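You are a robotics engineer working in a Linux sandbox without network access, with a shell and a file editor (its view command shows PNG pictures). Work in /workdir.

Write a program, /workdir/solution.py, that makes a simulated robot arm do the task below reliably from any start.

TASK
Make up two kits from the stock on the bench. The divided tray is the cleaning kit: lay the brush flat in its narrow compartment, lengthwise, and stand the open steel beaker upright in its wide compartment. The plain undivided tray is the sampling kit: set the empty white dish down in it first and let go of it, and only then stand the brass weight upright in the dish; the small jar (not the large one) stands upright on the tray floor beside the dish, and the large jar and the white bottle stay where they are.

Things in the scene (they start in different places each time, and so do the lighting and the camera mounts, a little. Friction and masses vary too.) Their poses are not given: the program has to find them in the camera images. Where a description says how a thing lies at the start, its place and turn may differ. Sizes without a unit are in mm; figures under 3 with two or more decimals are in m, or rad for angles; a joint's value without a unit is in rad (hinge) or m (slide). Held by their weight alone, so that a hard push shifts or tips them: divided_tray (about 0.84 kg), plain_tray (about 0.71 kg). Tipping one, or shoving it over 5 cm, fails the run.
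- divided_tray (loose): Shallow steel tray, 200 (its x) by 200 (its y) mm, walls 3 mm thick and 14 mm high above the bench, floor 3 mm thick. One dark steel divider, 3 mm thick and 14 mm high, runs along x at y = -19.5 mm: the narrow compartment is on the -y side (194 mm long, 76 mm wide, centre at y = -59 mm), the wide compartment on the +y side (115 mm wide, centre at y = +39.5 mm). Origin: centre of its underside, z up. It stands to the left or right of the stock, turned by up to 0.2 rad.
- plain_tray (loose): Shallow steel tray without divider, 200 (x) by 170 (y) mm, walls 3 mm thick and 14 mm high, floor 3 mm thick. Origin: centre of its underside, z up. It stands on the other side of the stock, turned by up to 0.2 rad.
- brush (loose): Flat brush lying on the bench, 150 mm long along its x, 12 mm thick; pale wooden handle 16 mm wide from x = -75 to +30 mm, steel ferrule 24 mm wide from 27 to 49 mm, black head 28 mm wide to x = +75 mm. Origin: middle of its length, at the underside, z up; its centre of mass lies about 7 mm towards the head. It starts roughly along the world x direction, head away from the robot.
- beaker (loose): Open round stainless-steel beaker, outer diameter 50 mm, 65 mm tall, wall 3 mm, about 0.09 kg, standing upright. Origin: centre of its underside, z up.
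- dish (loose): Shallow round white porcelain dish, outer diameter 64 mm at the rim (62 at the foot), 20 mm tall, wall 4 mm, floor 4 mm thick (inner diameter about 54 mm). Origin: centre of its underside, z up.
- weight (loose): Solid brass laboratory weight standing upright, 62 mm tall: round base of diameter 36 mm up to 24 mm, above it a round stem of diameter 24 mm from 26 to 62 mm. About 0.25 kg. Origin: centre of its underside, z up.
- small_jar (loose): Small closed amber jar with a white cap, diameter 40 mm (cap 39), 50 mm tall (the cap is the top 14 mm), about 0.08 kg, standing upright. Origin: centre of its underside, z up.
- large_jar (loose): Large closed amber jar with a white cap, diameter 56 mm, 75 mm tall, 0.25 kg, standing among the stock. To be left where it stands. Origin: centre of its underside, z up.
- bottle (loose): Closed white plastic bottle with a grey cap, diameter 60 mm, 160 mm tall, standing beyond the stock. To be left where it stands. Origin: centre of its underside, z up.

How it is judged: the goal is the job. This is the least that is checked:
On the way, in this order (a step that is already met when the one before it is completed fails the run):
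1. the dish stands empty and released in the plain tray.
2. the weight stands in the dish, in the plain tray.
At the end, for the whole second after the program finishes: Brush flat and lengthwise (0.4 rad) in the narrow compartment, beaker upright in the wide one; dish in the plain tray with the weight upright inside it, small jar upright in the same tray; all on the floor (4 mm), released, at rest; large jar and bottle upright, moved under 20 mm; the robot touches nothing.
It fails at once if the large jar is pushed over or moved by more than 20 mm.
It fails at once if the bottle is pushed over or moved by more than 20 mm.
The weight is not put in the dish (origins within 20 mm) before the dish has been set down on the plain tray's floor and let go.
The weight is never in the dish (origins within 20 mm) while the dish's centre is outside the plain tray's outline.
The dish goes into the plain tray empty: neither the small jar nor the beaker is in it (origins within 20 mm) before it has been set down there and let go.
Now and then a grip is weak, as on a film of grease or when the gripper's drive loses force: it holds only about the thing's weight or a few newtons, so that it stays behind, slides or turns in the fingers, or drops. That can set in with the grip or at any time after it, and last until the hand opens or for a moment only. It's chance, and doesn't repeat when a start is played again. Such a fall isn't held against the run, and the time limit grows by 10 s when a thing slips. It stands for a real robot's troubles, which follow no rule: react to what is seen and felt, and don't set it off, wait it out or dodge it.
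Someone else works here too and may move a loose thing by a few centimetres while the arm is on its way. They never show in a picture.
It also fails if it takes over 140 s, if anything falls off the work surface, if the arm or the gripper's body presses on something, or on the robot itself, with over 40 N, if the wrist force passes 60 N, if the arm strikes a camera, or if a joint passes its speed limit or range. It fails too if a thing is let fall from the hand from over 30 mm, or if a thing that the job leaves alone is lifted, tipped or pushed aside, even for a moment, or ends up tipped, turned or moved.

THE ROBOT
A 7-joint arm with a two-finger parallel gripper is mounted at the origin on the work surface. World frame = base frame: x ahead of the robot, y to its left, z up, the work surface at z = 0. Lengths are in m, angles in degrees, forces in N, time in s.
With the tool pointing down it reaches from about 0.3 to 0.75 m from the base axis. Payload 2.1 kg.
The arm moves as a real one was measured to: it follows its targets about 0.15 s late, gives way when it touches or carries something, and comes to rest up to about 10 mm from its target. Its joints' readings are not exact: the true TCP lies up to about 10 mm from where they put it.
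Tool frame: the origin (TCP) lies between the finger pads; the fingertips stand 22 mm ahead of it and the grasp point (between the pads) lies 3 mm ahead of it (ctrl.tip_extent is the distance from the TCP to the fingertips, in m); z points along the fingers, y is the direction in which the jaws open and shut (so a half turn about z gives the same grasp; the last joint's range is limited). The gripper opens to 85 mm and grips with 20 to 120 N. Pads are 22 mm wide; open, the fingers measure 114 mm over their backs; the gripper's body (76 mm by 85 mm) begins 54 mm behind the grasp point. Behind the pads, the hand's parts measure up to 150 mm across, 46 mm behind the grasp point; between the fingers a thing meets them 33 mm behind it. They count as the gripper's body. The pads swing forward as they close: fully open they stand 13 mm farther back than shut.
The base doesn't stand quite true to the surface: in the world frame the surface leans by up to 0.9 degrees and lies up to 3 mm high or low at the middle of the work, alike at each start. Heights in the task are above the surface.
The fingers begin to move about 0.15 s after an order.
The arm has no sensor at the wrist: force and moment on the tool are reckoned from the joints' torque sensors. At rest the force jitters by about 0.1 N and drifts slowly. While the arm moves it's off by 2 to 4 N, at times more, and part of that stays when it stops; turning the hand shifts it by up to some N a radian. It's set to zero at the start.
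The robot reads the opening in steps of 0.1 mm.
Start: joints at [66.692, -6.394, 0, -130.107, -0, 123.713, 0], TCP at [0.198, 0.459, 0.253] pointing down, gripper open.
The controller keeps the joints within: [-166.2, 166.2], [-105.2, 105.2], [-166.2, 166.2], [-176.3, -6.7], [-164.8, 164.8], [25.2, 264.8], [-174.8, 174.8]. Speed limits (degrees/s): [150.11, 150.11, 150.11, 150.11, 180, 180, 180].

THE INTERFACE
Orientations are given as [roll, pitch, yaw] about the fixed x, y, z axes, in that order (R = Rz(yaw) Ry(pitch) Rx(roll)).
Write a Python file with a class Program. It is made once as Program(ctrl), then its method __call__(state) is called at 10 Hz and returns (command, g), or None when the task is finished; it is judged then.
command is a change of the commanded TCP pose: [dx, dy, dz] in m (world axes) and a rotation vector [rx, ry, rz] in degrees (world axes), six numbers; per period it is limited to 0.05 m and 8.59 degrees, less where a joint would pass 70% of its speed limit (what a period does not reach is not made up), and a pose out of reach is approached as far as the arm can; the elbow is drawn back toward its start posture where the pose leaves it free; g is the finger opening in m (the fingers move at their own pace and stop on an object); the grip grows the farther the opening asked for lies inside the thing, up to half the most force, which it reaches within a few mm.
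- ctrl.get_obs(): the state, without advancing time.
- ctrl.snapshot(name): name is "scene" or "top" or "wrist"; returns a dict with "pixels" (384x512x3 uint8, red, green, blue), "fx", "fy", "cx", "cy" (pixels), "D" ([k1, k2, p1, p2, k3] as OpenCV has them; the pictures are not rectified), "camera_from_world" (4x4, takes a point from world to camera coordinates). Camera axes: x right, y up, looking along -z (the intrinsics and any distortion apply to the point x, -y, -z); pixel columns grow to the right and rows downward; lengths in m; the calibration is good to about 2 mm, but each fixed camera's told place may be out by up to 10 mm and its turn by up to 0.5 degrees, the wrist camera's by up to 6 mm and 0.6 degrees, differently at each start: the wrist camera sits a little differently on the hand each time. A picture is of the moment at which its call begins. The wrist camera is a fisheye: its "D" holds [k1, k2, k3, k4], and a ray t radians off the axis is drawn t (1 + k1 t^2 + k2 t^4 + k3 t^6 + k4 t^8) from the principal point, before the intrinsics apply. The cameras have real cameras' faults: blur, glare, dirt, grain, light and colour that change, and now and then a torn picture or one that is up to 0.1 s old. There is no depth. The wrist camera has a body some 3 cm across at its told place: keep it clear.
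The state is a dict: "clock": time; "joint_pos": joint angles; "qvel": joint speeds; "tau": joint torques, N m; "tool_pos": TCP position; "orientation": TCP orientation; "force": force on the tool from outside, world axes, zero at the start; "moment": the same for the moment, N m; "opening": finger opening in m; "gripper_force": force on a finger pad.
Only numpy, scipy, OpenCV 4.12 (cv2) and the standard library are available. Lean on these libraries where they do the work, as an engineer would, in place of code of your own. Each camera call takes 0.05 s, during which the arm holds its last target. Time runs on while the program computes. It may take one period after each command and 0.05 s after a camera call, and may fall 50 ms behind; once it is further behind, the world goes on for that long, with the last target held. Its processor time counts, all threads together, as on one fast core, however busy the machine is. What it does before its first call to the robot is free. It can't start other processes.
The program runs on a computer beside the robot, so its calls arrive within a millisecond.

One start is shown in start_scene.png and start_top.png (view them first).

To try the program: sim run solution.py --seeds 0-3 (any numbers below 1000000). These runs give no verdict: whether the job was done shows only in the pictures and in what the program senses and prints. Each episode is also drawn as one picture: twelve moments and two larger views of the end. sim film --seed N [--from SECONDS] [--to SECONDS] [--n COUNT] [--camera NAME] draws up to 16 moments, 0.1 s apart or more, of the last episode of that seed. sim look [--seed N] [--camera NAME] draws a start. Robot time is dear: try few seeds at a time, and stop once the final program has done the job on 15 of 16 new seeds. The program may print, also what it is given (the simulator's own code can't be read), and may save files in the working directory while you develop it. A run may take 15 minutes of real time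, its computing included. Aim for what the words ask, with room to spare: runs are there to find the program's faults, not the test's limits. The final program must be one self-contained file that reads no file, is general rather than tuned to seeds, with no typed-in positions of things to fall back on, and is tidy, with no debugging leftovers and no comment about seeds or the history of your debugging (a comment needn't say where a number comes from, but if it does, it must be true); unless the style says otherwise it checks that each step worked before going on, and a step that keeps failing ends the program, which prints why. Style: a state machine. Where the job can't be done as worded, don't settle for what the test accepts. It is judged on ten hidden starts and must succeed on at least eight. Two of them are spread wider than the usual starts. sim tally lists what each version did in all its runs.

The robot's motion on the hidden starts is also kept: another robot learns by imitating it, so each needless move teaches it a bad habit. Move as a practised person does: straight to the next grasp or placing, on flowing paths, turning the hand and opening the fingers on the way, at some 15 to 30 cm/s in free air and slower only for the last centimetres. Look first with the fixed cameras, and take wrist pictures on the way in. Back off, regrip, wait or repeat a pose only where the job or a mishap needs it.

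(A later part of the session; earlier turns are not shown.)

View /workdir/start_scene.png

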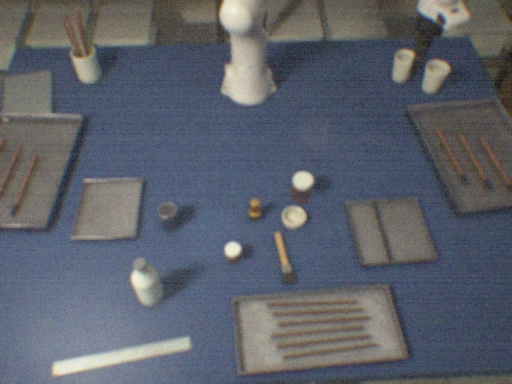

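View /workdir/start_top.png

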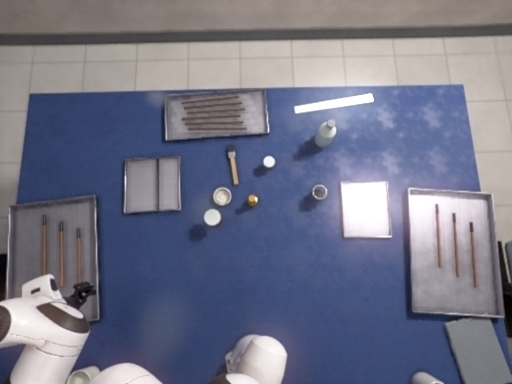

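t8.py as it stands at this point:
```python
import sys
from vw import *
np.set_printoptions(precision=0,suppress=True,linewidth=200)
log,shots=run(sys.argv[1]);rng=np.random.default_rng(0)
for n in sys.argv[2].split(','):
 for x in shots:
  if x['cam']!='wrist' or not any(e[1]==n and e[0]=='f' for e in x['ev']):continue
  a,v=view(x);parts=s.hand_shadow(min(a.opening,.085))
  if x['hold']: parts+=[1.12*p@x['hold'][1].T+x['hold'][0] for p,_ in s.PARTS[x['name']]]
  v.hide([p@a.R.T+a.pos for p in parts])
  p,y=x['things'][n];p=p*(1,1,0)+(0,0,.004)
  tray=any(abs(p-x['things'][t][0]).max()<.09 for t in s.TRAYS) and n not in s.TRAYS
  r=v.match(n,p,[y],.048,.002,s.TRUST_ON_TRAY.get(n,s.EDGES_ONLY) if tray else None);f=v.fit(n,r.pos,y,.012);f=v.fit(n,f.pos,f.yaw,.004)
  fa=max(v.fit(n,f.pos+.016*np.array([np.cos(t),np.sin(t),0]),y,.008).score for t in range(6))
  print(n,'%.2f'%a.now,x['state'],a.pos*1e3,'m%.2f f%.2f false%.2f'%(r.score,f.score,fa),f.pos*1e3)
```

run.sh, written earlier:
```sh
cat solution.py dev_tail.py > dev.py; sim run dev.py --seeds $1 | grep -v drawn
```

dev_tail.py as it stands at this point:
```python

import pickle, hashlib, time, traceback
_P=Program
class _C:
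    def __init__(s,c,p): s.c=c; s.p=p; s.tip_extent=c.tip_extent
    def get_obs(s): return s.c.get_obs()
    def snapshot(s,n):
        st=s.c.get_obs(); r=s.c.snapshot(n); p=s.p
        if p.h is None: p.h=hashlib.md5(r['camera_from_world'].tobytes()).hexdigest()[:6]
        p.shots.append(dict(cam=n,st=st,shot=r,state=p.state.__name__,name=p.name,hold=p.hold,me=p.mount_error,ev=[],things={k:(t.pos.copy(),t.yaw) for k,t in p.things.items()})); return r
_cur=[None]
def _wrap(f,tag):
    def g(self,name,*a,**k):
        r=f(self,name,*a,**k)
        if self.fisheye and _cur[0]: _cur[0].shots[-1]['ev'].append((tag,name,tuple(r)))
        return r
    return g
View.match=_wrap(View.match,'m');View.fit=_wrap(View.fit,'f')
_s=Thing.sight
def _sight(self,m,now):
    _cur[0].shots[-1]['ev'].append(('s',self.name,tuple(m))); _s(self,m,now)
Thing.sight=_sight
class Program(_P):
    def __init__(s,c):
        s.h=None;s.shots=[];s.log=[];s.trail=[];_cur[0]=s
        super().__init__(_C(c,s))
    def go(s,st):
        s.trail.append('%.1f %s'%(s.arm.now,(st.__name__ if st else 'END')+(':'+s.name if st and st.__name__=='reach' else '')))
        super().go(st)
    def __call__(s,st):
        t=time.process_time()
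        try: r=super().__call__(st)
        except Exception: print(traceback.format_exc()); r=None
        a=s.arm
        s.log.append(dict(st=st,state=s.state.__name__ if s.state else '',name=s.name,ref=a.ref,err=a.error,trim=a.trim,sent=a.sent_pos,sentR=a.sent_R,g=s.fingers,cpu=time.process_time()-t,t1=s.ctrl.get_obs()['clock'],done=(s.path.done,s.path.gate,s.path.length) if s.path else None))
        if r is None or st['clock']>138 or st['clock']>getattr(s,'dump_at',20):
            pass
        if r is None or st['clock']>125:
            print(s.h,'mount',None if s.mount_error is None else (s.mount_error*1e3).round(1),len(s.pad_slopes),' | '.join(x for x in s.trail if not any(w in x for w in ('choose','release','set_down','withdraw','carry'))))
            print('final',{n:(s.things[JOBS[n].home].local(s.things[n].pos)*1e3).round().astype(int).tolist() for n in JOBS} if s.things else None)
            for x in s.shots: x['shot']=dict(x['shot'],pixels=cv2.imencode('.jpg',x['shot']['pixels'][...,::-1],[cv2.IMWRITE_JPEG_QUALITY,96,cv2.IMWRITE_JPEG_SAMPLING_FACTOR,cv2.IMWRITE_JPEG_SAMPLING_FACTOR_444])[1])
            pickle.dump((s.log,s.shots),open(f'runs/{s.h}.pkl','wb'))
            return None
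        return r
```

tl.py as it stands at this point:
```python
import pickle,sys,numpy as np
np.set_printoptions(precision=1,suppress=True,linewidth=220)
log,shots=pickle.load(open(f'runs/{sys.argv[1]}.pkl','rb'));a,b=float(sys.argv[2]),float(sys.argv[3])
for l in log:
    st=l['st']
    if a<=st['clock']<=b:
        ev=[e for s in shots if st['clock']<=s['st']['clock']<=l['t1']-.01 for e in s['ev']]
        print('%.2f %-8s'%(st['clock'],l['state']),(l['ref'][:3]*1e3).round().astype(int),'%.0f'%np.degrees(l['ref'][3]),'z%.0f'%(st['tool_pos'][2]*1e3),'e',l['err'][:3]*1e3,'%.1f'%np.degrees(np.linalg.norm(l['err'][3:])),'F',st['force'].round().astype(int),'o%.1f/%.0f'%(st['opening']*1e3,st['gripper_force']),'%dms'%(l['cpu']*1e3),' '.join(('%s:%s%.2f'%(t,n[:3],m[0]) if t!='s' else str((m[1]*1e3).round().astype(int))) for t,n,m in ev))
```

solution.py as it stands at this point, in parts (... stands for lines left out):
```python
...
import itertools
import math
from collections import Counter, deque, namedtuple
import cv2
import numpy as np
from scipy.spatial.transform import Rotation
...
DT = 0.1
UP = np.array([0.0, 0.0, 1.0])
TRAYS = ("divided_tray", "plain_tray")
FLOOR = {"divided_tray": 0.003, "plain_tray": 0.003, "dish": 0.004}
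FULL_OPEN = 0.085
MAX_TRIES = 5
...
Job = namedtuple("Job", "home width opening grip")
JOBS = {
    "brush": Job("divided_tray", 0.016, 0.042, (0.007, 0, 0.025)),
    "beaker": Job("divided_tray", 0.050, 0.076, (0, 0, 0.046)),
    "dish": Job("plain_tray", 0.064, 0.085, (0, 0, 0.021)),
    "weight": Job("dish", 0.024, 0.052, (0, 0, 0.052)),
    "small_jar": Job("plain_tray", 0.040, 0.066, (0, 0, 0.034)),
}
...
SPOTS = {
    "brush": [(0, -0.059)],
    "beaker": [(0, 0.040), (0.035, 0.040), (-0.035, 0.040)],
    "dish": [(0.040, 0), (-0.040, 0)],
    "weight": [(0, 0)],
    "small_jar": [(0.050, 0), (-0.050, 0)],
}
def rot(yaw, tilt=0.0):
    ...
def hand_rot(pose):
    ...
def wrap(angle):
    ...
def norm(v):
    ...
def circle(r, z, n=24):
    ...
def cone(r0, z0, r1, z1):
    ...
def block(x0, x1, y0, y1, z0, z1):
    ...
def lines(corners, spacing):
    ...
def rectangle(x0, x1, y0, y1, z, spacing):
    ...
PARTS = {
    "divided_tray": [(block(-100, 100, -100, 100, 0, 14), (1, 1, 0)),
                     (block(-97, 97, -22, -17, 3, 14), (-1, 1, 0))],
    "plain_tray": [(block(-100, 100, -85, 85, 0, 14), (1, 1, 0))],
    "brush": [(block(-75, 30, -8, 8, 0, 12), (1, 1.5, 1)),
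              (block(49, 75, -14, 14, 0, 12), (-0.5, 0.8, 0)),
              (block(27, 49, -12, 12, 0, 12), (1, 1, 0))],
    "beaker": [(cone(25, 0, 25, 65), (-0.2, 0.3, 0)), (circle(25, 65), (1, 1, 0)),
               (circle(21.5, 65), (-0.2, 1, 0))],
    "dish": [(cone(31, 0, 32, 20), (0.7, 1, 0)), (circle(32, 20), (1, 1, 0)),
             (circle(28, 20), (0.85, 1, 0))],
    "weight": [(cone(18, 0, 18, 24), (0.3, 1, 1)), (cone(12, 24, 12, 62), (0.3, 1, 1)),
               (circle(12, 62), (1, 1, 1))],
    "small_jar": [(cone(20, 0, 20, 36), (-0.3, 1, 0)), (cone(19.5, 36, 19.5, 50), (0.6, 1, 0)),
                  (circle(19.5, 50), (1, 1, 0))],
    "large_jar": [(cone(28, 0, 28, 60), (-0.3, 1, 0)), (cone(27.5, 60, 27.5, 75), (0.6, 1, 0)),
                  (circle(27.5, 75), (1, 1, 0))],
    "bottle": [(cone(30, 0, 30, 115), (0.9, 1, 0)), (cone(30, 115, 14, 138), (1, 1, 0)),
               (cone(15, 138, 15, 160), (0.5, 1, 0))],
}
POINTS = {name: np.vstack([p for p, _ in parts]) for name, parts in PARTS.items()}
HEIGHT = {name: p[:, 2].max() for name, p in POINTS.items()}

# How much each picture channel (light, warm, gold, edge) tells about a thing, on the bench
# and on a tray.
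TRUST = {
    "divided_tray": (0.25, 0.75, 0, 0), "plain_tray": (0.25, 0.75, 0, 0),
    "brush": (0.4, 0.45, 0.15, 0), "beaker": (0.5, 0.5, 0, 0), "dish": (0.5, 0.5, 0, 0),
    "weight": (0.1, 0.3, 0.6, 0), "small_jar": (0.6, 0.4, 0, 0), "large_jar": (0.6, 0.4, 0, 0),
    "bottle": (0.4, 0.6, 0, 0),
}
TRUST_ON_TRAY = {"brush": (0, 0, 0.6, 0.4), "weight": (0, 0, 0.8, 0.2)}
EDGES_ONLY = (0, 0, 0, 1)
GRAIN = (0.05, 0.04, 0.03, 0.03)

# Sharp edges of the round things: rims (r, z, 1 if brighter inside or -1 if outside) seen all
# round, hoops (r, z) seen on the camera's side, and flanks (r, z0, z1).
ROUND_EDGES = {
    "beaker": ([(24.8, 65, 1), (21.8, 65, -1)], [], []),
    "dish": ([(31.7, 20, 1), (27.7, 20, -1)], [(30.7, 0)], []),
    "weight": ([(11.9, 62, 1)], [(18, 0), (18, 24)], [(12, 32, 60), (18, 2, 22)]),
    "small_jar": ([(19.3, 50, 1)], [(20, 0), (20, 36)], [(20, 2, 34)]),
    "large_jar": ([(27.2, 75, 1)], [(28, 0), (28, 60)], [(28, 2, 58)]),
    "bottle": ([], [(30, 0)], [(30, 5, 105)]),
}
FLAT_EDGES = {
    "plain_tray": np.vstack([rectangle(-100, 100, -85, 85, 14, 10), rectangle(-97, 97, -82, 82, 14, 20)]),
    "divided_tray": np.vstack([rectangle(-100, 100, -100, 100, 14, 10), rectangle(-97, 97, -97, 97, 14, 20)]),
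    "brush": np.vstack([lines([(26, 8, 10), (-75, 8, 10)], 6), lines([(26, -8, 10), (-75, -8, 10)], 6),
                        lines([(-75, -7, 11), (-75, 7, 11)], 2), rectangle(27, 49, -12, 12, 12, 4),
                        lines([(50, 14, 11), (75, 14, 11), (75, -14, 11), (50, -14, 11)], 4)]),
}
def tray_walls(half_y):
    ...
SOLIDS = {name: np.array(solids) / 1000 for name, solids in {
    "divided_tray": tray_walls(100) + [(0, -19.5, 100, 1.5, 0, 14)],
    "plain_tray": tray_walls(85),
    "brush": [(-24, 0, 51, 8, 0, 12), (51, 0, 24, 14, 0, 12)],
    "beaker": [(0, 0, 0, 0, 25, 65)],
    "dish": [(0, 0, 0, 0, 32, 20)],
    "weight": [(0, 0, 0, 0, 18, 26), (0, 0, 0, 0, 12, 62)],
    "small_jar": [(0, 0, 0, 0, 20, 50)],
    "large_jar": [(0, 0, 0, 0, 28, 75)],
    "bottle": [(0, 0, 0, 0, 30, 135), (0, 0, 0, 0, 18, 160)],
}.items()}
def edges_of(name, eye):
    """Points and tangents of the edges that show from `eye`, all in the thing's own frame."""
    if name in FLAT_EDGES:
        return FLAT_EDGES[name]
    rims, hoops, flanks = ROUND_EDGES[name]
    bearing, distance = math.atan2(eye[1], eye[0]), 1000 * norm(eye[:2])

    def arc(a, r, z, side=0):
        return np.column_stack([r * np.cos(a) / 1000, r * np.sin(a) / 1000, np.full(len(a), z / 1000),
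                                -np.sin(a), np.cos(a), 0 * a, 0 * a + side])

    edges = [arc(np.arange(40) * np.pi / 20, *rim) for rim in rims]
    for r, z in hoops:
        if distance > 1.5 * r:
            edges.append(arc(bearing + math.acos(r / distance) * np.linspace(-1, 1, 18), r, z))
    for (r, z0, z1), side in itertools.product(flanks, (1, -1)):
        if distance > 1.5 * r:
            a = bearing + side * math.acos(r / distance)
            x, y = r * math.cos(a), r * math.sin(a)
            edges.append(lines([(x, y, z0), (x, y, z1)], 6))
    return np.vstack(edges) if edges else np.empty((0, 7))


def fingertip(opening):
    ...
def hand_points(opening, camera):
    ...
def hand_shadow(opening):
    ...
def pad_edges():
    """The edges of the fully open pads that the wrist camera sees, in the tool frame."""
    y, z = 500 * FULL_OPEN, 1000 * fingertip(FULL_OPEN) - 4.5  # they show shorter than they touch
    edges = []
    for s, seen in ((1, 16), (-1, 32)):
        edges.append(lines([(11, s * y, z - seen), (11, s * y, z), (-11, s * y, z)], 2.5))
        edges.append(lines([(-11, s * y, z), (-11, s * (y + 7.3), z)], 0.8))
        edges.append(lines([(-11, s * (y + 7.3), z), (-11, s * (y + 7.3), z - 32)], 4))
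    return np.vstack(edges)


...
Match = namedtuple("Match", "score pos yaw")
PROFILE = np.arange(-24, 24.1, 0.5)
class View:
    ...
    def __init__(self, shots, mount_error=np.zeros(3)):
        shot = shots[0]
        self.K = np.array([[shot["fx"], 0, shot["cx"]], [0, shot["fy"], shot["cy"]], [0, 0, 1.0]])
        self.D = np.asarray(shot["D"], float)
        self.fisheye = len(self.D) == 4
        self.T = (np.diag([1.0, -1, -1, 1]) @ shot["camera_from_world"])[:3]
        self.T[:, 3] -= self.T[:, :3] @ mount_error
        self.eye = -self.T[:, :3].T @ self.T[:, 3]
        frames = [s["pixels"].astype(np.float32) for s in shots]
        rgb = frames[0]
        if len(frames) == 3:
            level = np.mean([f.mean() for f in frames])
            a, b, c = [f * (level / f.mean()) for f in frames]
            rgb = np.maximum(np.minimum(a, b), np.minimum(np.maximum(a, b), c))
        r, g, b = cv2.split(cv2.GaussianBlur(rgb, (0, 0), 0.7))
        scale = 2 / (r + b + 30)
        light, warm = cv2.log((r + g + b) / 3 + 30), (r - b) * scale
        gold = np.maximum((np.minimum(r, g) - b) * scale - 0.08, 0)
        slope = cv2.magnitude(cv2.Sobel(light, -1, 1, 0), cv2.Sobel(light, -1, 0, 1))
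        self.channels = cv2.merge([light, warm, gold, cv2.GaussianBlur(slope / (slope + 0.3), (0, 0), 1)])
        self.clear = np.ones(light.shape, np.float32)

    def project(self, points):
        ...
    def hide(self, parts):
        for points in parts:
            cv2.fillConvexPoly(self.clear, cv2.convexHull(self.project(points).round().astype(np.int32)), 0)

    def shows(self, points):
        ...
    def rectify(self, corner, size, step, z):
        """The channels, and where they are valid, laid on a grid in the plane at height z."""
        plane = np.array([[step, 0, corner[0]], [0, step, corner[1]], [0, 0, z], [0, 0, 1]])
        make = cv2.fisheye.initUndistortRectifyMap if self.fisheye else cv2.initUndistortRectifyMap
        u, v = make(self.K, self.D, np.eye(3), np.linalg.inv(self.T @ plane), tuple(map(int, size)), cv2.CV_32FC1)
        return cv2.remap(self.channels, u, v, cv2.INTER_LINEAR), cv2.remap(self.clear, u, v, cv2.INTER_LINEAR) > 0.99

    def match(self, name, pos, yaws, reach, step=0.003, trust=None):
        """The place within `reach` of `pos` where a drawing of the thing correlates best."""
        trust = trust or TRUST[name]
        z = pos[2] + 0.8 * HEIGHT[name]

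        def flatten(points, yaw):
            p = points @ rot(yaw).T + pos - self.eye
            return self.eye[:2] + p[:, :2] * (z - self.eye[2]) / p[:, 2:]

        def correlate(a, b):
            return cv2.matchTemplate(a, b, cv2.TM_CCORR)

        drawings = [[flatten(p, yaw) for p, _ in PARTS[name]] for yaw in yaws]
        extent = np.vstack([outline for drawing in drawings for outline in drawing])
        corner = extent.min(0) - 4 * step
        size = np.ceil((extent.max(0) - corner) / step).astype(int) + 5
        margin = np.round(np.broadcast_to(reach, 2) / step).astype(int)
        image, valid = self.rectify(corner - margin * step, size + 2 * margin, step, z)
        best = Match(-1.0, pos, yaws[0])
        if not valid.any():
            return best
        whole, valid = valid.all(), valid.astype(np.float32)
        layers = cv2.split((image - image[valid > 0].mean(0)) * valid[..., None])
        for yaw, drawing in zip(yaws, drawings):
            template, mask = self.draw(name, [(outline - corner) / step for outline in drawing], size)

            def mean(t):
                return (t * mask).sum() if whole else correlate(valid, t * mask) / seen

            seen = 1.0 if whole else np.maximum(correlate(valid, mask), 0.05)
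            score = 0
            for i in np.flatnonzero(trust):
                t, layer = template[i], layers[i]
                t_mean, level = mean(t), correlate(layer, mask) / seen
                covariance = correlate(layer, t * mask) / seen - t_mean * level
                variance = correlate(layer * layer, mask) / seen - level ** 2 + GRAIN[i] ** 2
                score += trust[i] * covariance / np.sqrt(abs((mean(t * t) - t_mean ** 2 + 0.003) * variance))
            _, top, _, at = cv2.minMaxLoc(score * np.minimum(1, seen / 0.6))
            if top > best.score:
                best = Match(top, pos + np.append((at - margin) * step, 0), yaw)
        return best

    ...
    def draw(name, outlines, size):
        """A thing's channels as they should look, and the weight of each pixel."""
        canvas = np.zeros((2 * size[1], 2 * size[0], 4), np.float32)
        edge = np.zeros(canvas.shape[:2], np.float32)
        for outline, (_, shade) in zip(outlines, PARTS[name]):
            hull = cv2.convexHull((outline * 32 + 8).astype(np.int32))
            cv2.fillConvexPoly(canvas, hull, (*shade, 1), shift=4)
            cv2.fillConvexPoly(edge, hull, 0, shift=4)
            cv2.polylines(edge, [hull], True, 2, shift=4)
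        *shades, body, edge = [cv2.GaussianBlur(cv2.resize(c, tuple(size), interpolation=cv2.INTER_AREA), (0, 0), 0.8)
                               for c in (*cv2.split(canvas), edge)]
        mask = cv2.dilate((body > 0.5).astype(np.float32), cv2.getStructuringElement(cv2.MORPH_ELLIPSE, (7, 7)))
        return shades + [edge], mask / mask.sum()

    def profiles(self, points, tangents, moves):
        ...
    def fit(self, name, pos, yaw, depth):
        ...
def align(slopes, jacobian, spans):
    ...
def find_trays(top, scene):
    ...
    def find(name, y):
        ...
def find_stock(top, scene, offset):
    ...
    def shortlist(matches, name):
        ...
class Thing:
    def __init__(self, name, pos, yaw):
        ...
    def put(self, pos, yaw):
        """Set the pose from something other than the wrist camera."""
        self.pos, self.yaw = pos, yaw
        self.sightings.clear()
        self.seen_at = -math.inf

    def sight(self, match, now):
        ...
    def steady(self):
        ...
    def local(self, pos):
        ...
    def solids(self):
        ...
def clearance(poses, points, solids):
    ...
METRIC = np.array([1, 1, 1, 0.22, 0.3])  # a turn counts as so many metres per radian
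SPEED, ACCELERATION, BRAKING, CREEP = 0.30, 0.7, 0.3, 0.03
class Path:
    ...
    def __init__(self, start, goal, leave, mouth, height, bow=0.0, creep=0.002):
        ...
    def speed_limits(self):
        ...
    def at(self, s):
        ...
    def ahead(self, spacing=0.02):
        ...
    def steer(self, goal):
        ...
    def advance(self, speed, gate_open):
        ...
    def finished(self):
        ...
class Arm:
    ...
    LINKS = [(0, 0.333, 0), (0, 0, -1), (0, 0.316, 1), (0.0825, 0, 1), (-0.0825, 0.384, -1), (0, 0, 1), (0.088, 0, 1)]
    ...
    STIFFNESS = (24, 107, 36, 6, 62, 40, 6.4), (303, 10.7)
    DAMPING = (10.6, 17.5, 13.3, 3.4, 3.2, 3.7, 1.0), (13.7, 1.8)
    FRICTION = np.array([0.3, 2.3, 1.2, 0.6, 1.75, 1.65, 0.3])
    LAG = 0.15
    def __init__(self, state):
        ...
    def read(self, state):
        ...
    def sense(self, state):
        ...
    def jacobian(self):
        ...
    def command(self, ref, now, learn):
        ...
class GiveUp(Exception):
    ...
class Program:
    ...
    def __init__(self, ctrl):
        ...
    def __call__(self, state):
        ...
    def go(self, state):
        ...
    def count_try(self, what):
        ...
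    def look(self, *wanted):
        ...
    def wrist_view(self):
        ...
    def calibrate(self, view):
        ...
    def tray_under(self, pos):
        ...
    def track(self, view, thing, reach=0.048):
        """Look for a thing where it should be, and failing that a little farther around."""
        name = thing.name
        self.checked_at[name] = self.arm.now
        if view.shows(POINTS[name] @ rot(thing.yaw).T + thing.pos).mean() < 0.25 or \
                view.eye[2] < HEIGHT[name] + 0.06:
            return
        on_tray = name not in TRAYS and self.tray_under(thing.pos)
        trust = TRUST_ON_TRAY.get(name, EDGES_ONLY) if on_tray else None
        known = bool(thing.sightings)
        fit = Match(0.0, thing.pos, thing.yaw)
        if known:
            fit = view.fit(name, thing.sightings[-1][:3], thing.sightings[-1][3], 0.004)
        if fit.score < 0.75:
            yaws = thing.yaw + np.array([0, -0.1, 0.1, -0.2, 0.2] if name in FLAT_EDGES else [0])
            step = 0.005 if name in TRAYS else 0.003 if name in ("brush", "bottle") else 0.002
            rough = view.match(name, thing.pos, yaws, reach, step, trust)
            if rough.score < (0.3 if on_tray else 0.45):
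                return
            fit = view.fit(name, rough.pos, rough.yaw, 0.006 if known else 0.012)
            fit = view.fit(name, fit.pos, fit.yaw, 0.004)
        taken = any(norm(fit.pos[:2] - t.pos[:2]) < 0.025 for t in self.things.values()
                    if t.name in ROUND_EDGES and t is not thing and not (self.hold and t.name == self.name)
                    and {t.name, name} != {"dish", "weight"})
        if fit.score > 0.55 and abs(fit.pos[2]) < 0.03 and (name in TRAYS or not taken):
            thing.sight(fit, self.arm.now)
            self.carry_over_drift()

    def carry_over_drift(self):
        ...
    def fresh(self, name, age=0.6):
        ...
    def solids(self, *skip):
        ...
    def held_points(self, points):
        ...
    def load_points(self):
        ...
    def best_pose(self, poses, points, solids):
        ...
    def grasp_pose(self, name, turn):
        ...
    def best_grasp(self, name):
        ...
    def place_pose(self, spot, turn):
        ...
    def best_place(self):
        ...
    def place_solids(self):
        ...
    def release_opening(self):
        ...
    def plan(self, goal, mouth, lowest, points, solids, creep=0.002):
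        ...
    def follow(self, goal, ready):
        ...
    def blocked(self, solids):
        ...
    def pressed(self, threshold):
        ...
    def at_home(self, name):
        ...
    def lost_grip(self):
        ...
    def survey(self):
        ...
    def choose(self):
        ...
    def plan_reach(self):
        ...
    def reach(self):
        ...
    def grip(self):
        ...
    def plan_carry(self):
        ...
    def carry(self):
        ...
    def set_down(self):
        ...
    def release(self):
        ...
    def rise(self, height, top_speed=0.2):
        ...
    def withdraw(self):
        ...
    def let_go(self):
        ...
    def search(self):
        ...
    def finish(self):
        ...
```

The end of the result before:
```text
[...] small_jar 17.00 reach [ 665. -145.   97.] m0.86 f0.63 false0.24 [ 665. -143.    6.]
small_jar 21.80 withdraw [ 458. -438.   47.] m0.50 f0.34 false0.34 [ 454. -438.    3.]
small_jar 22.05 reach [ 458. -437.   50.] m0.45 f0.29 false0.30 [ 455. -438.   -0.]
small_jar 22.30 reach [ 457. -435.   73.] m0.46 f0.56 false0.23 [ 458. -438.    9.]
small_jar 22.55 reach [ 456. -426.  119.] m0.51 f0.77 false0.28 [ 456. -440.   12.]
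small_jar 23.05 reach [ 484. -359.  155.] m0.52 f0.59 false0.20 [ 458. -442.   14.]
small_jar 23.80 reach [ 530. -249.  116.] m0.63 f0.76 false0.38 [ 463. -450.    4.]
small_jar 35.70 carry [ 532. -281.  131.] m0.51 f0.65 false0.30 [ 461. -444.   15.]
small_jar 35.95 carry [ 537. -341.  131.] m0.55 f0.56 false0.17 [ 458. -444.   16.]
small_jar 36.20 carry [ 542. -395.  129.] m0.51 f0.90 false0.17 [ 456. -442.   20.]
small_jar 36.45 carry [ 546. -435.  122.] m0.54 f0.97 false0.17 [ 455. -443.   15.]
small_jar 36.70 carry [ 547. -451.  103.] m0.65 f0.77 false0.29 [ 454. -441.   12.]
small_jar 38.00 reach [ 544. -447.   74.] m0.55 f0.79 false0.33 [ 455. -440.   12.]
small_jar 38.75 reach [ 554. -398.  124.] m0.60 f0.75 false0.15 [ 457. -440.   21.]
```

```bash
cd /workdir; cat > ed.py <<'E'
class Ed:
    def __init__(s): s.s=open('/workdir/solution.py').read()
    def rep(s,a,b):
        assert s.s.count(a)==1,(s.s.count(a),a)
        s.s=s.s.replace(a,b)
    def between(s,a,b,new):
        i=s.s.index(a);j=s.s.index(b,i);s.s=s.s[:i]+new+s.s[j:]
    def save(s): open('/workdir/solution.py','w').write(s.s)
E
python3 - <<'E'
from ed import Ed
e=Ed()
e.between('# How much each picture channel','# Sharp edges','''# How much each picture channel (light, warm, gold) tells a thing from the bench.
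TRUST = {
    "divided_tray": (0.25, 0.75, 0), "plain_tray": (0.25, 0.75, 0), "brush": (0.4, 0.45, 0.15),
    "beaker": (0.5, 0.5, 0), "dish": (0.5, 0.5, 0), "weight": (0.1, 0.3, 0.6),
    "small_jar": (0.6, 0.4, 0), "large_jar": (0.6, 0.4, 0), "bottle": (0.4, 0.6, 0),
}
GRAIN = (0.05, 0.04, 0.03)

''')
e.rep('''    edges = [arc(np.arange(40) * np.pi / 20, *rim) for rim in rims]
''','''    edges = []
    for r, z, side in rims:
        faint = 0.9 if side > 0 and hoops and distance > 1.5 * r else 0.08  # against the thing's own wall
        edges.append(arc(bearing + np.linspace(faint, 2 * np.pi - faint, 36), r, z, side))
''')
e.between('        slope = cv2.magnitude','        self.clear','        self.channels = cv2.merge([light, warm, gold])\n')
e.between('    def match(self','        def correlate','''    def flatten(self, points, z):
        """Where points seem to lie in the plane at height z."""
        rays = points - self.eye
        return self.eye[:2] + rays[:, :2] * (z - self.eye[2]) / rays[:, 2:]

    def match(self, name, pos, yaws, reach, step=0.003):
        """The place within `reach` of `pos` where a drawing of the thing on the bench correlates best."""
        trust, z = TRUST[name], pos[2] + 0.8 * HEIGHT[name]

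''')
e.rep('[[flatten(p, yaw) for p','[[self.flatten(p @ rot(yaw).T + pos, z) for p')
e.between('        edge = np.zeros(canvas','        mask = cv2.dilate','''        for outline, (_, shade) in zip(outlines, PARTS[name]):
            cv2.fillConvexPoly(canvas, cv2.convexHull((outline * 32 + 8).astype(np.int32)), (*shade, 1), shift=4)
        canvas = cv2.GaussianBlur(cv2.resize(canvas, tuple(size), interpolation=cv2.INTER_AREA), (0, 0), 0.8)
        *shades, body = cv2.split(canvas)
''')
e.rep('''        return shades + [edge], mask / mask.sum()
''','''        return shades, mask / mask.sum()

    def match_edges(self, name, pos, yaws, reach, step=0.0015):
        """Like match(), but on edges alone, for things on the shiny trays."""
        z, margin = pos[2] + HEIGHT[name], round(reach / step)
        outlines = []
        for yaw in yaws:
            edges = edges_of(name, (self.eye - pos) @ rot(yaw))
            points = edges[:, :3] @ rot(yaw).T + pos
            flat = self.flatten(points, z)
            along = self.flatten(points + 1e-4 * edges[:, 3:6] @ rot(yaw).T, z) - flat
            outlines.append((flat, along[:, ::-1] * (-1, 1) / (norm(along)[:, None] + 1e-12), edges[:, 6]))
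        extent = np.vstack([flat for flat, _, _ in outlines])
        corner = extent.min(0)
        size = np.ceil((extent.max(0) - corner) / step) + 2 * margin + 2
        image, valid = self.rectify(corner - margin * step, size, step, z)
        shade = image[..., 0] + image[..., 2]
        gx, gy = (cv2.Sobel(shade, -1, *axis, scale=1 / 8) for axis in ((1, 0), (0, 1)))
        scale = cv2.erode(valid.astype(np.float32), None) / (cv2.magnitude(gx, gy) + 0.04)
        gx, gy, span = gx * scale, gy * scale, 2 * margin + 1
        best = Match(-1.0, pos, yaws[0])
        for yaw, (flat, normals, sides) in zip(yaws, outlines):
            score = 0
            for (u, v), (nx, ny), side in zip(np.round((flat - corner) / step).astype(int), normals.tolist(), sides):
                across = gx[v:v + span, u:u + span] * nx + gy[v:v + span, u:u + span] * ny
                score += across * (np.maximum(across, 0) if side > 0 else np.minimum(across, 0) if side else across)
            _, top, _, at = cv2.minMaxLoc(score / len(flat))
            if top > best.score:
                best = Match(top, pos + np.append((np.array(at) - margin) * step, 0), yaw)
        return best
''')
e.between('        on_tray = name not in','        taken = any','''        last = thing.sightings[-1] if thing.sightings else np.append(thing.pos, thing.yaw)
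        fit = view.fit(name, np.append(last[:2], thing.pos[2]), last[3], 0.005)
        if fit.score < 0.65:
            yaws = thing.yaw + np.array([0, -0.1, 0.1, -0.2, 0.2] if name in FLAT_EDGES else [0])
            if name not in TRAYS and self.tray_under(thing.pos):
                rough = view.match_edges(name, thing.pos, yaws, reach)
            else:
                rough = view.match(name, thing.pos, yaws, reach, 0.005 if name in TRAYS else 0.003)
                if rough.score < 0.45:
                    return
            other = view.fit(name, rough.pos, rough.yaw, 0.006 if thing.sightings else 0.012)
            fit = max(fit, view.fit(name, other.pos, other.yaw, 0.004), key=lambda m: m.score)
''')
e.save()
E
sed -i "s/View.fit=_wrap(View.fit,'f')/&;View.match_edges=_wrap(View.match_edges,'e')/" dev_tail.py
sed -i "s/r=v.match(n,p,.y.,.048,.002,s.TRUST_ON_TRAY.get(n,s.EDGES_ONLY) if tray else None);f=v.fit(n,r.pos,y,.012)/p[2]+=.005*tray;r=(v.match_edges if tray else v.match)(n,p,[y],.048);f=v.fit(n,r.pos,y,.008)/; s/^  print(n,/  if tray or len(sys.argv)>3:print(n,/" t8.py;  python3 t8.py e88ded dish,small_jar,weight,beaker,brush
```

```text
dish 14.00 withdraw [ 544. -446.   33.] m0.52 f0.89 false0.40 [ 544. -447.   13.]
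dish 14.25 withdraw [ 545. -447.   36.] m0.56 f0.90 false0.38 [ 545. -447.   12.]
dish 14.50 withdraw [ 545. -449.   60.] m0.59 f0.88 false0.34 [ 544. -447.   12.]
dish 14.75 withdraw [ 541. -448.   93.] m0.57 f0.96 false0.36 [ 544. -448.   12.]
dish 15.00 reach [ 543. -448.  103.] m0.57 f0.93 false0.40 [ 544. -449.   12.]
dish 15.25 reach [ 550. -438.  124.] m0.56 f0.93 false0.37 [ 544. -449.   13.]
dish 15.75 reach [ 583. -344.  143.] m0.45 f0.68 false0.40 [ 547. -450.   18.]
dish 16.25 reach [ 624. -235.  145.] m0.25 f0.61 false0.34 [ 551. -449.   19.]
dish 19.30 carry [ 595. -238.  137.] m0.27 f0.76 false0.37 [ 551. -448.   20.]
dish 19.80 carry [ 530. -335.  137.] m0.42 f0.74 false0.33 [ 546. -447.   19.]
dish 23.30 reach [ 506. -304.  155.] m0.38 f0.67 false0.36 [ 548. -448.   19.]
dish 24.05 reach [ 533. -249.   87.] m0.19 f0.56 false0.38 [ 551. -446.   19.]
dish 25.75 carry [ 527. -239.  122.] m0.28 f0.70 false0.44 [ 551. -447.   19.]
dish 26.00 carry [ 528. -207.  152.] m0.23 f0.60 false0.39 [ 552. -447.   20.]
dish 35.45 carry [ 527. -222.  129.] m0.20 f0.58 false0.36 [ 551. -446.   20.]
dish 35.70 carry [ 532. -281.  131.] m0.33 f0.62 false0.34 [ 549. -447.   19.]
dish 35.95 carry [ 537. -341.  131.] m0.45 f0.69 false0.32 [ 547. -448.   17.]
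dish 36.20 carry [ 542. -395.  129.] m0.49 f0.81 false0.39 [ 545. -449.   15.]
dish 36.45 carry [ 546. -435.  122.] m0.41 f0.92 false0.47 [ 544. -449.   14.]
dish 36.70 carry [ 547. -451.  103.] m0.39 f0.89 false0.38 [ 544. -449.   12.]
dish 37.75 withdraw [ 544. -446.   69.] m0.34 f0.71 false0.49 [ 544. -448.   13.]
dish 38.25 reach [ 544. -447.   95.] m0.44 f0.80 false0.46 [ 544. -448.   13.]
dish 39.00 reach [ 565. -339.  132.] m0.43 f0.59 false0.39 [ 547. -449.   18.]
dish 39.50 reach [ 589. -221.  130.] m0.25 f0.80 false0.52 [ 552. -448.   19.]
small_jar 21.80 withdraw [ 458. -438.   47.] m0.45 f0.76 false0.33 [ 457. -438.   12.]
small_jar 22.05 reach [ 458. -437.   50.] m0.54 f0.74 false0.38 [ 457. -438.   11.]
small_jar 22.30 reach [ 457. -435.   73.] m0.58 f0.77 false0.30 [ 457. -438.   12.]
small_jar 22.55 reach [ 456. -426.  119.] m0.50 f0.87 false0.31 [ 456. -440.   12.]
small_jar 23.05 reach [ 484. -359.  155.] m0.42 f0.68 false0.22 [ 458. -442.   14.]
small_jar 23.80 reach [ 530. -249.  116.] m0.36 f0.83 false0.53 [ 462. -447.    8.]
small_jar 35.70 carry [ 532. -281.  131.] m0.47 f0.74 false0.39 [ 460. -444.   16.]
small_jar 35.95 carry [ 537. -341.  131.] m0.50 f0.71 false0.21 [ 458. -445.   13.]
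small_jar 36.20 carry [ 542. -395.  129.] m0.35 f0.94 false0.22 [ 456. -442.   19.]
small_jar 36.45 carry [ 546. -435.  122.] m0.42 f0.89 false0.21 [ 455. -443.   15.]
small_jar 36.70 carry [ 547. -451.  103.] m0.59 f0.83 false0.28 [ 454. -441.   12.]
small_jar 38.00 reach [ 544. -447.   74.] m0.61 f0.68 false0.25 [ 455. -442.   15.]
small_jar 38.75 reach [ 554. -398.  124.] m0.34 f0.75 false0.14 [ 457. -441.   19.]
weight 37.75 withdraw [ 544. -446.   69.] m0.45 f0.70 false0.48 [ 545. -444.   15.]
weight 38.50 reach [ 547. -439.  115.] m0.57 f0.76 false0.49 [ 545. -447.   16.]
weight 39.25 reach [ 576. -280.  132.] m0.46 f0.78 false0.57 [ 550. -449.   16.]
beaker 29.90 withdraw [485. 398.  43.] m0.15 f0.56 false0.33 [482. 399.   4.]
beaker 30.40 reach [485. 400.  76.] m0.37 f0.60 false0.30 [483. 398.   3.]
beaker 31.15 reach [487. 311. 159.] m0.40 f0.72 false0.35 [484. 396.   1.]
beaker 47.55 carry [476. 271.  89.] m0.23 f0.88 false0.22 [477. 394.   6.]
beaker 47.80 carry [450. 297.  81.] m0.26 f0.90 false0.25 [480. 399.   3.]
brush 49.20 withdraw [435. 308.  29.] m0.36 f0.70 false0.96 [412. 311.   9.]
```

```bash
cd /workdir; python3 - <<'E'
from ed import Ed
e=Ed()
e.rep('''        if fit.score > 0.55 and abs(fit.pos[2]) < 0.03 and (name in TRAYS or not taken):
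''','''        distant = norm(fit.pos[:2] - view.eye[:2]) > 0.16
        if distant and thing.seen_close and norm(fit.pos[:2] - thing.pos[:2]) < 0.015:
            return
        if fit.score > 0.55 and abs(fit.pos[2] - thing.pos[2]) < 0.025 and (name in TRAYS or not taken):
            thing.seen_close = not distant
''')
e.rep("        self.seen_at = -math.inf\n","        self.seen_at, self.seen_close = -math.inf, False\n")
e.save()
E
cat > sm.py <<'E'
import pickle,sys,numpy as np
np.set_printoptions(precision=1,suppress=True,linewidth=220)
for h in sys.argv[1:]:
  log,shots=pickle.load(open(f'runs/{h}.pkl','rb'));print('==',h,'maxcpu',sorted(round(l['cpu']*1e3) for l in log)[-5:])
  wait=0
  for i,l in enumerate(log[1:],1):
    p=log[i-1];st=l['st']
    if l['state'] in('reach','carry') and p['state']==l['state'] and np.abs(l['ref']-p['ref']).max()<.0012: wait+=1
    if p['state']=='grip' and l['state']!='grip':
      m=log[i-3];print(' %.1f grip'%st['clock'],l['name'],'yaw %.0f'%np.degrees(l['ref'][3]),'err',m['err'][:3]*1e3,'o%.1f/%.0f'%(st['opening']*1e3,st['gripper_force']),'Fz %.0f'%max(x['st']['force'][2] for x in log[i-6:i]),'wait',wait,end=' ');wait=0;top=0;weak=[]
    if l['state']=='carry':
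      top=max(top,l['ref'][2])
      if st['gripper_force']<25: weak.append(round(st['clock'],1))
    if l['state'] in('release','let_go') and p['state']!=l['state']:
      print('->%.1f'%st['clock'],l['state'],'top %.0f'%(top*1e3),'err',l['err'][:3]*1e3,'wait',wait,'creep',sum(x['state']=='set_down' for x in log[i-15:i]),'weak',weak[:1],len(weak));wait=0
E
bash run.sh 0-3; python3 sm.py 6d55bc 279443 e725bc 618645
```

```text
seed 0: ran (35.07 s, 0.62 s of it while the program computed)
  peaks (forces smoothed over 0.04 s; joint_speed as a share of its limit): {'wrist_N': 13.29, 'joint_speed': 0.31}
  printed:
    Stopped: cannot see the small_jar
    6d55bc mount [ 1.1 -0.1  8. ] 10 0.0 reach:brush | 3.6 grip | 7.8 reach:dish | 10.0 grip | 14.3 reach:weight | 17.2 grip | 21.7 reach:small_jar | 24.3 grip | 29.7 search
    final {'brush': [-7, -67, 2], 'beaker': [-50, -309, -12], 'dish': [41, 6, 2], 'weight': [6, 2, -3], 'small_jar': [-48, -2, 2]}
seed 1: ran (46.33 s, 0.88 s of it while the program computed)
  peaks (forces smoothed over 0.04 s; joint_speed as a share of its limit): {'wrist_N': 14.01, 'joint_speed': 0.45}
  printed:
    279443 mount [-2.7 -3.9 -2. ] 6 0.0 reach:small_jar | 5.1 grip | 9.4 reach:dish | 11.6 grip | 15.3 reach:brush | 18.5 grip | 23.1 reach:beaker | 26.0 grip | 29.5 reach:weight | 31.9 grip | 36.8 reach:brush | 41.4 grip | 44.2 finish | 44.7 END
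    final {'brush': [1, -60, 7], 'beaker': [-33, 36, 1], 'dish': [-38, 0, 5], 'weight': [5, 1, -2], 'small_jar': [55, -2, 0]}
seed 2: ran (49.07 s, 0.72 s of it while the program computed)
  peaks (forces smoothed over 0.04 s; joint_speed as a share of its limit): {'wrist_N': 13.15, 'joint_speed': 0.39}; upsets: ['dish was moved 19 mm at 12.0 s']
  printed:
    The weight is not held.
    The weight is not held.
    e725bc mount [-6.   0.7 -3.7] 6 0.0 reach:brush | 4.3 grip | 8.0 reach:small_jar | 10.5 grip | 14.7 reach:dish | 17.2 grip | 20.8 reach:weight | 23.5 grip | 24.7 let_go | 25.1 search | 25.4 reach:weight | 26.8 grip | 28.1 let_go | 28.5 search | 28.7 reach:weight | 30.2 grip | 34.1 reach:beaker | 36.8 grip | 41.8 reach:brush | 44.0 grip | 47.0 finish | 47.5 END
    final {'brush': [-1, -57, 4], 'beaker': [41, 39, 6], 'dish': [43, -2, 1], 'weight': [2, -2, -3], 'small_jar': [-50, 3, 0]}
seed 3: ran (34.08 s, 0.58 s of it while the program computed)
  peaks (forces smoothed over 0.04 s; joint_speed as a share of its limit): {'wrist_N': 15.16, 'joint_speed': 0.38}; upsets: ['dish was moved 25 mm at 1.9 s']
  printed:
    The brush is not held.
    The brush is not held.
    The brush is not held.
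    The brush is not held.
    The brush is not held.
    Stopped: could not pick up the brush in 5 tries
    618645 mount [-4.9 -1.2 -8. ] 6 0.0 reach:dish | 3.8 grip | 7.4 reach:beaker | 10.7 grip | 15.7 reach:brush | 18.0 grip | 18.7 let_go | 19.1 search | 20.0 reach:brush | 21.2 grip | 21.9 let_go | 22.3 search | 23.1 reach:brush | 24.3 grip | 25.0 let_go | 25.4 search | 26.3 reach:brush | 27.5 grip | 28.2 let_go | 28.6 search | 29.4 reach:brush | 30.6 grip | 31.3 let_go | 31.7 search | 32.6 reach:brush
    final {'brush': [75, 192, -4], 'beaker': [39, 42, 1], 'dish': [-37, 6, -5], 'weight': [314, -273, 1], 'small_jar': [118, -422, 1]}
4 run
== 6d55bc maxcpu [70, 72, 79, 87, 981]
 4.2 grip brush yaw 50 err [ 0.1  0.2 -0. ] o14.3/61 Fz 3 wait 0 ->7.4 release top 101 err [ 0.5 -1.3  1.2] wait 0 creep 7 weak [] 0
 10.6 grip dish yaw -30 err [-0.9  0.9  0.9] o60.9/64 Fz 0 wait 0 ->13.9 release top 127 err [ 0.2 -0.2 -0.9] wait 0 creep 6 weak [] 0
 17.8 grip weight yaw -30 err [2.3 0.1 2.7] o29.8/59 Fz 0 wait 0 ->21.4 release top 125 err [ 0.2  0.9 -0.3] wait 4 creep 5 weak [] 0
 24.9 grip small_jar yaw -30 err [ 0.3 -0.3  1.9] o37.6/60 Fz 1 wait 0 ->27.8 release top 109 err [-1.8  1.2  0.5] wait 0 creep 4 weak [] 0
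== 279443 maxcpu [85, 88, 94, 99, 842]
 5.7 grip small_jar yaw 40 err [ 0.7 -0.5  1.4] o37.4/60 Fz 2 wait 1 ->9.0 release top 110 err [-2.9 -2.  -4.9] wait 0 creep 2 weak [6.4] 2
 12.2 grip dish yaw 30 err [0.4 0.  2.8] o61.1/65 Fz 1 wait 0 ->14.9 release top 119 err [-0.8 -0.7  1.7] wait 0 creep 3 weak [] 0
 19.1 grip brush yaw 12 err [1.1 0.1 2.4] o13.8/61 Fz 1 wait 0 ->22.7 release top 123 err [ 1.1 -1.5 -1.9] wait 0 creep 4 weak [] 0
 26.6 grip beaker yaw 10 err [-1.3  1.1  1.2] o48.9/62 Fz 1 wait 0 ->29.1 release top 125 err [ 1.  -0.2 -2.6] wait 0 creep 4 weak [] 0
 32.5 grip weight yaw 10 err [-0.7 -1.   0.5] o21.8/59 Fz 1 wait 0 ->36.4 release top 128 err [-1.3 -2.   0.8] wait 0 creep 5 weak [] 0
 42.0 grip brush yaw 12 err [ 2.7 -1.4  1.4] o13.8/60 Fz 2 wait 0 ->43.8 release top 101 err [-0.8 -0.5 -5.3] wait 0 creep 4 weak [] 0
== e725bc maxcpu [63, 63, 65, 81, 1110]
 4.9 grip brush yaw 22 err [ 1.4 -1.3  2.8] o13.8/61 Fz 3 wait 0 ->7.6 release top 94 err [-2.2 -1.1 -0.9] wait 0 creep 3 weak [] 0
 11.1 grip small_jar yaw -30 err [0.1 0.7 4.3] o37.5/60 Fz 1 wait 0 ->14.3 release top 105 err [ 0.8 -0.7  4. ] wait 0 creep 2 weak [] 0
 17.8 grip dish yaw -30 err [-0.3 -1.9  1.5] o61.6/65 Fz -0 wait 0 ->20.4 release top 101 err [ 2.1 -0.4  2. ] wait 0 creep 4 weak [] 0
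 24.1 grip weight yaw -30 err [-1.5  1.6  1.6] o21.7/59 Fz 2 wait 0 ->24.7 let_go top 126 err [ 0.6 -4.1 -2. ] wait 0 creep 0 weak [24.2] 4
 27.4 grip weight yaw -30 err [0.5 0.8 1.7] o21.8/59 Fz 2 wait 0 ->28.1 let_go top 126 err [ 0.9 -3.2 -1.8] wait 0 creep 0 weak [27.6] 4
 30.8 grip weight yaw -30 err [0.6 1.2 1.8] o21.8/59 Fz 1 wait 0 ->33.7 release top 135 err [ 0.9  0.4 -0.6] wait 0 creep 5 weak [] 0
 37.4 grip beaker yaw -30 err [ 0.4 -1.5  2.9] o48.8/62 Fz 1 wait 0 ->41.4 release top 120 err [-1.8 -1.8  0.6] wait 0 creep 4 weak [] 0
 44.6 grip brush yaw -9 err [-1.3 -0.1  0.1] o13.7/60 Fz 0 wait 0 ->46.6 release top 99 err [-1.7 -2.  -1. ] wait 0 creep 4 weak [] 0
== 618645 maxcpu [59, 59, 71, 80, 973]
 4.4 grip dish yaw 60 err [-1.5  1.1  2.3] o60.5/65 Fz -1 wait 0 ->7.0 release top 105 err [0.  1.4 2.2] wait 0 creep 4 weak [] 0
 11.3 grip beaker yaw 30 err [0.2 0.4 2.1] o49.1/62 Fz -0 wait 0 ->15.3 release top 134 err [-1.7  0.6 -5.6] wait 0 creep 10 weak [11.5] 23
 18.7 grip brush yaw -24 err [-0.4 -1.  -0.4] o2.1/0 Fz -0 wait 0 ->18.7 let_go top 0 err [-0.4 -1.2 -0.4] wait 0 creep 0 weak [] 0
 21.9 grip brush yaw -24 err [-0.1  0.1  0.6] o2.1/0 Fz 1 wait 0 ->21.9 let_go top 0 err [-0.1  0.1  0.6] wait 0 creep 0 weak [] 0
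 25.0 grip brush yaw -24 err [ 0. -0. -0.] o2.1/0 Fz -1 wait 0 ->25.0 let_go top 0 err [ 0. -0. -0.] wait 0 creep 0 weak [] 0
 28.2 grip brush yaw -24 err [0.2 0.5 0.4] o2.1/0 Fz -1 wait 0 ->28.2 let_go top 0 err [0.1 0.3 0.4] wait 0 creep 0 weak [] 0
 31.3 grip brush yaw -24 err [ 0.  -0.1  0.2] o2.1/0 Fz 0 wait 0 ->31.3 let_go top 0 err [ 0.  -0.1  0.2] wait 0 creep 0 weak [] 0
```

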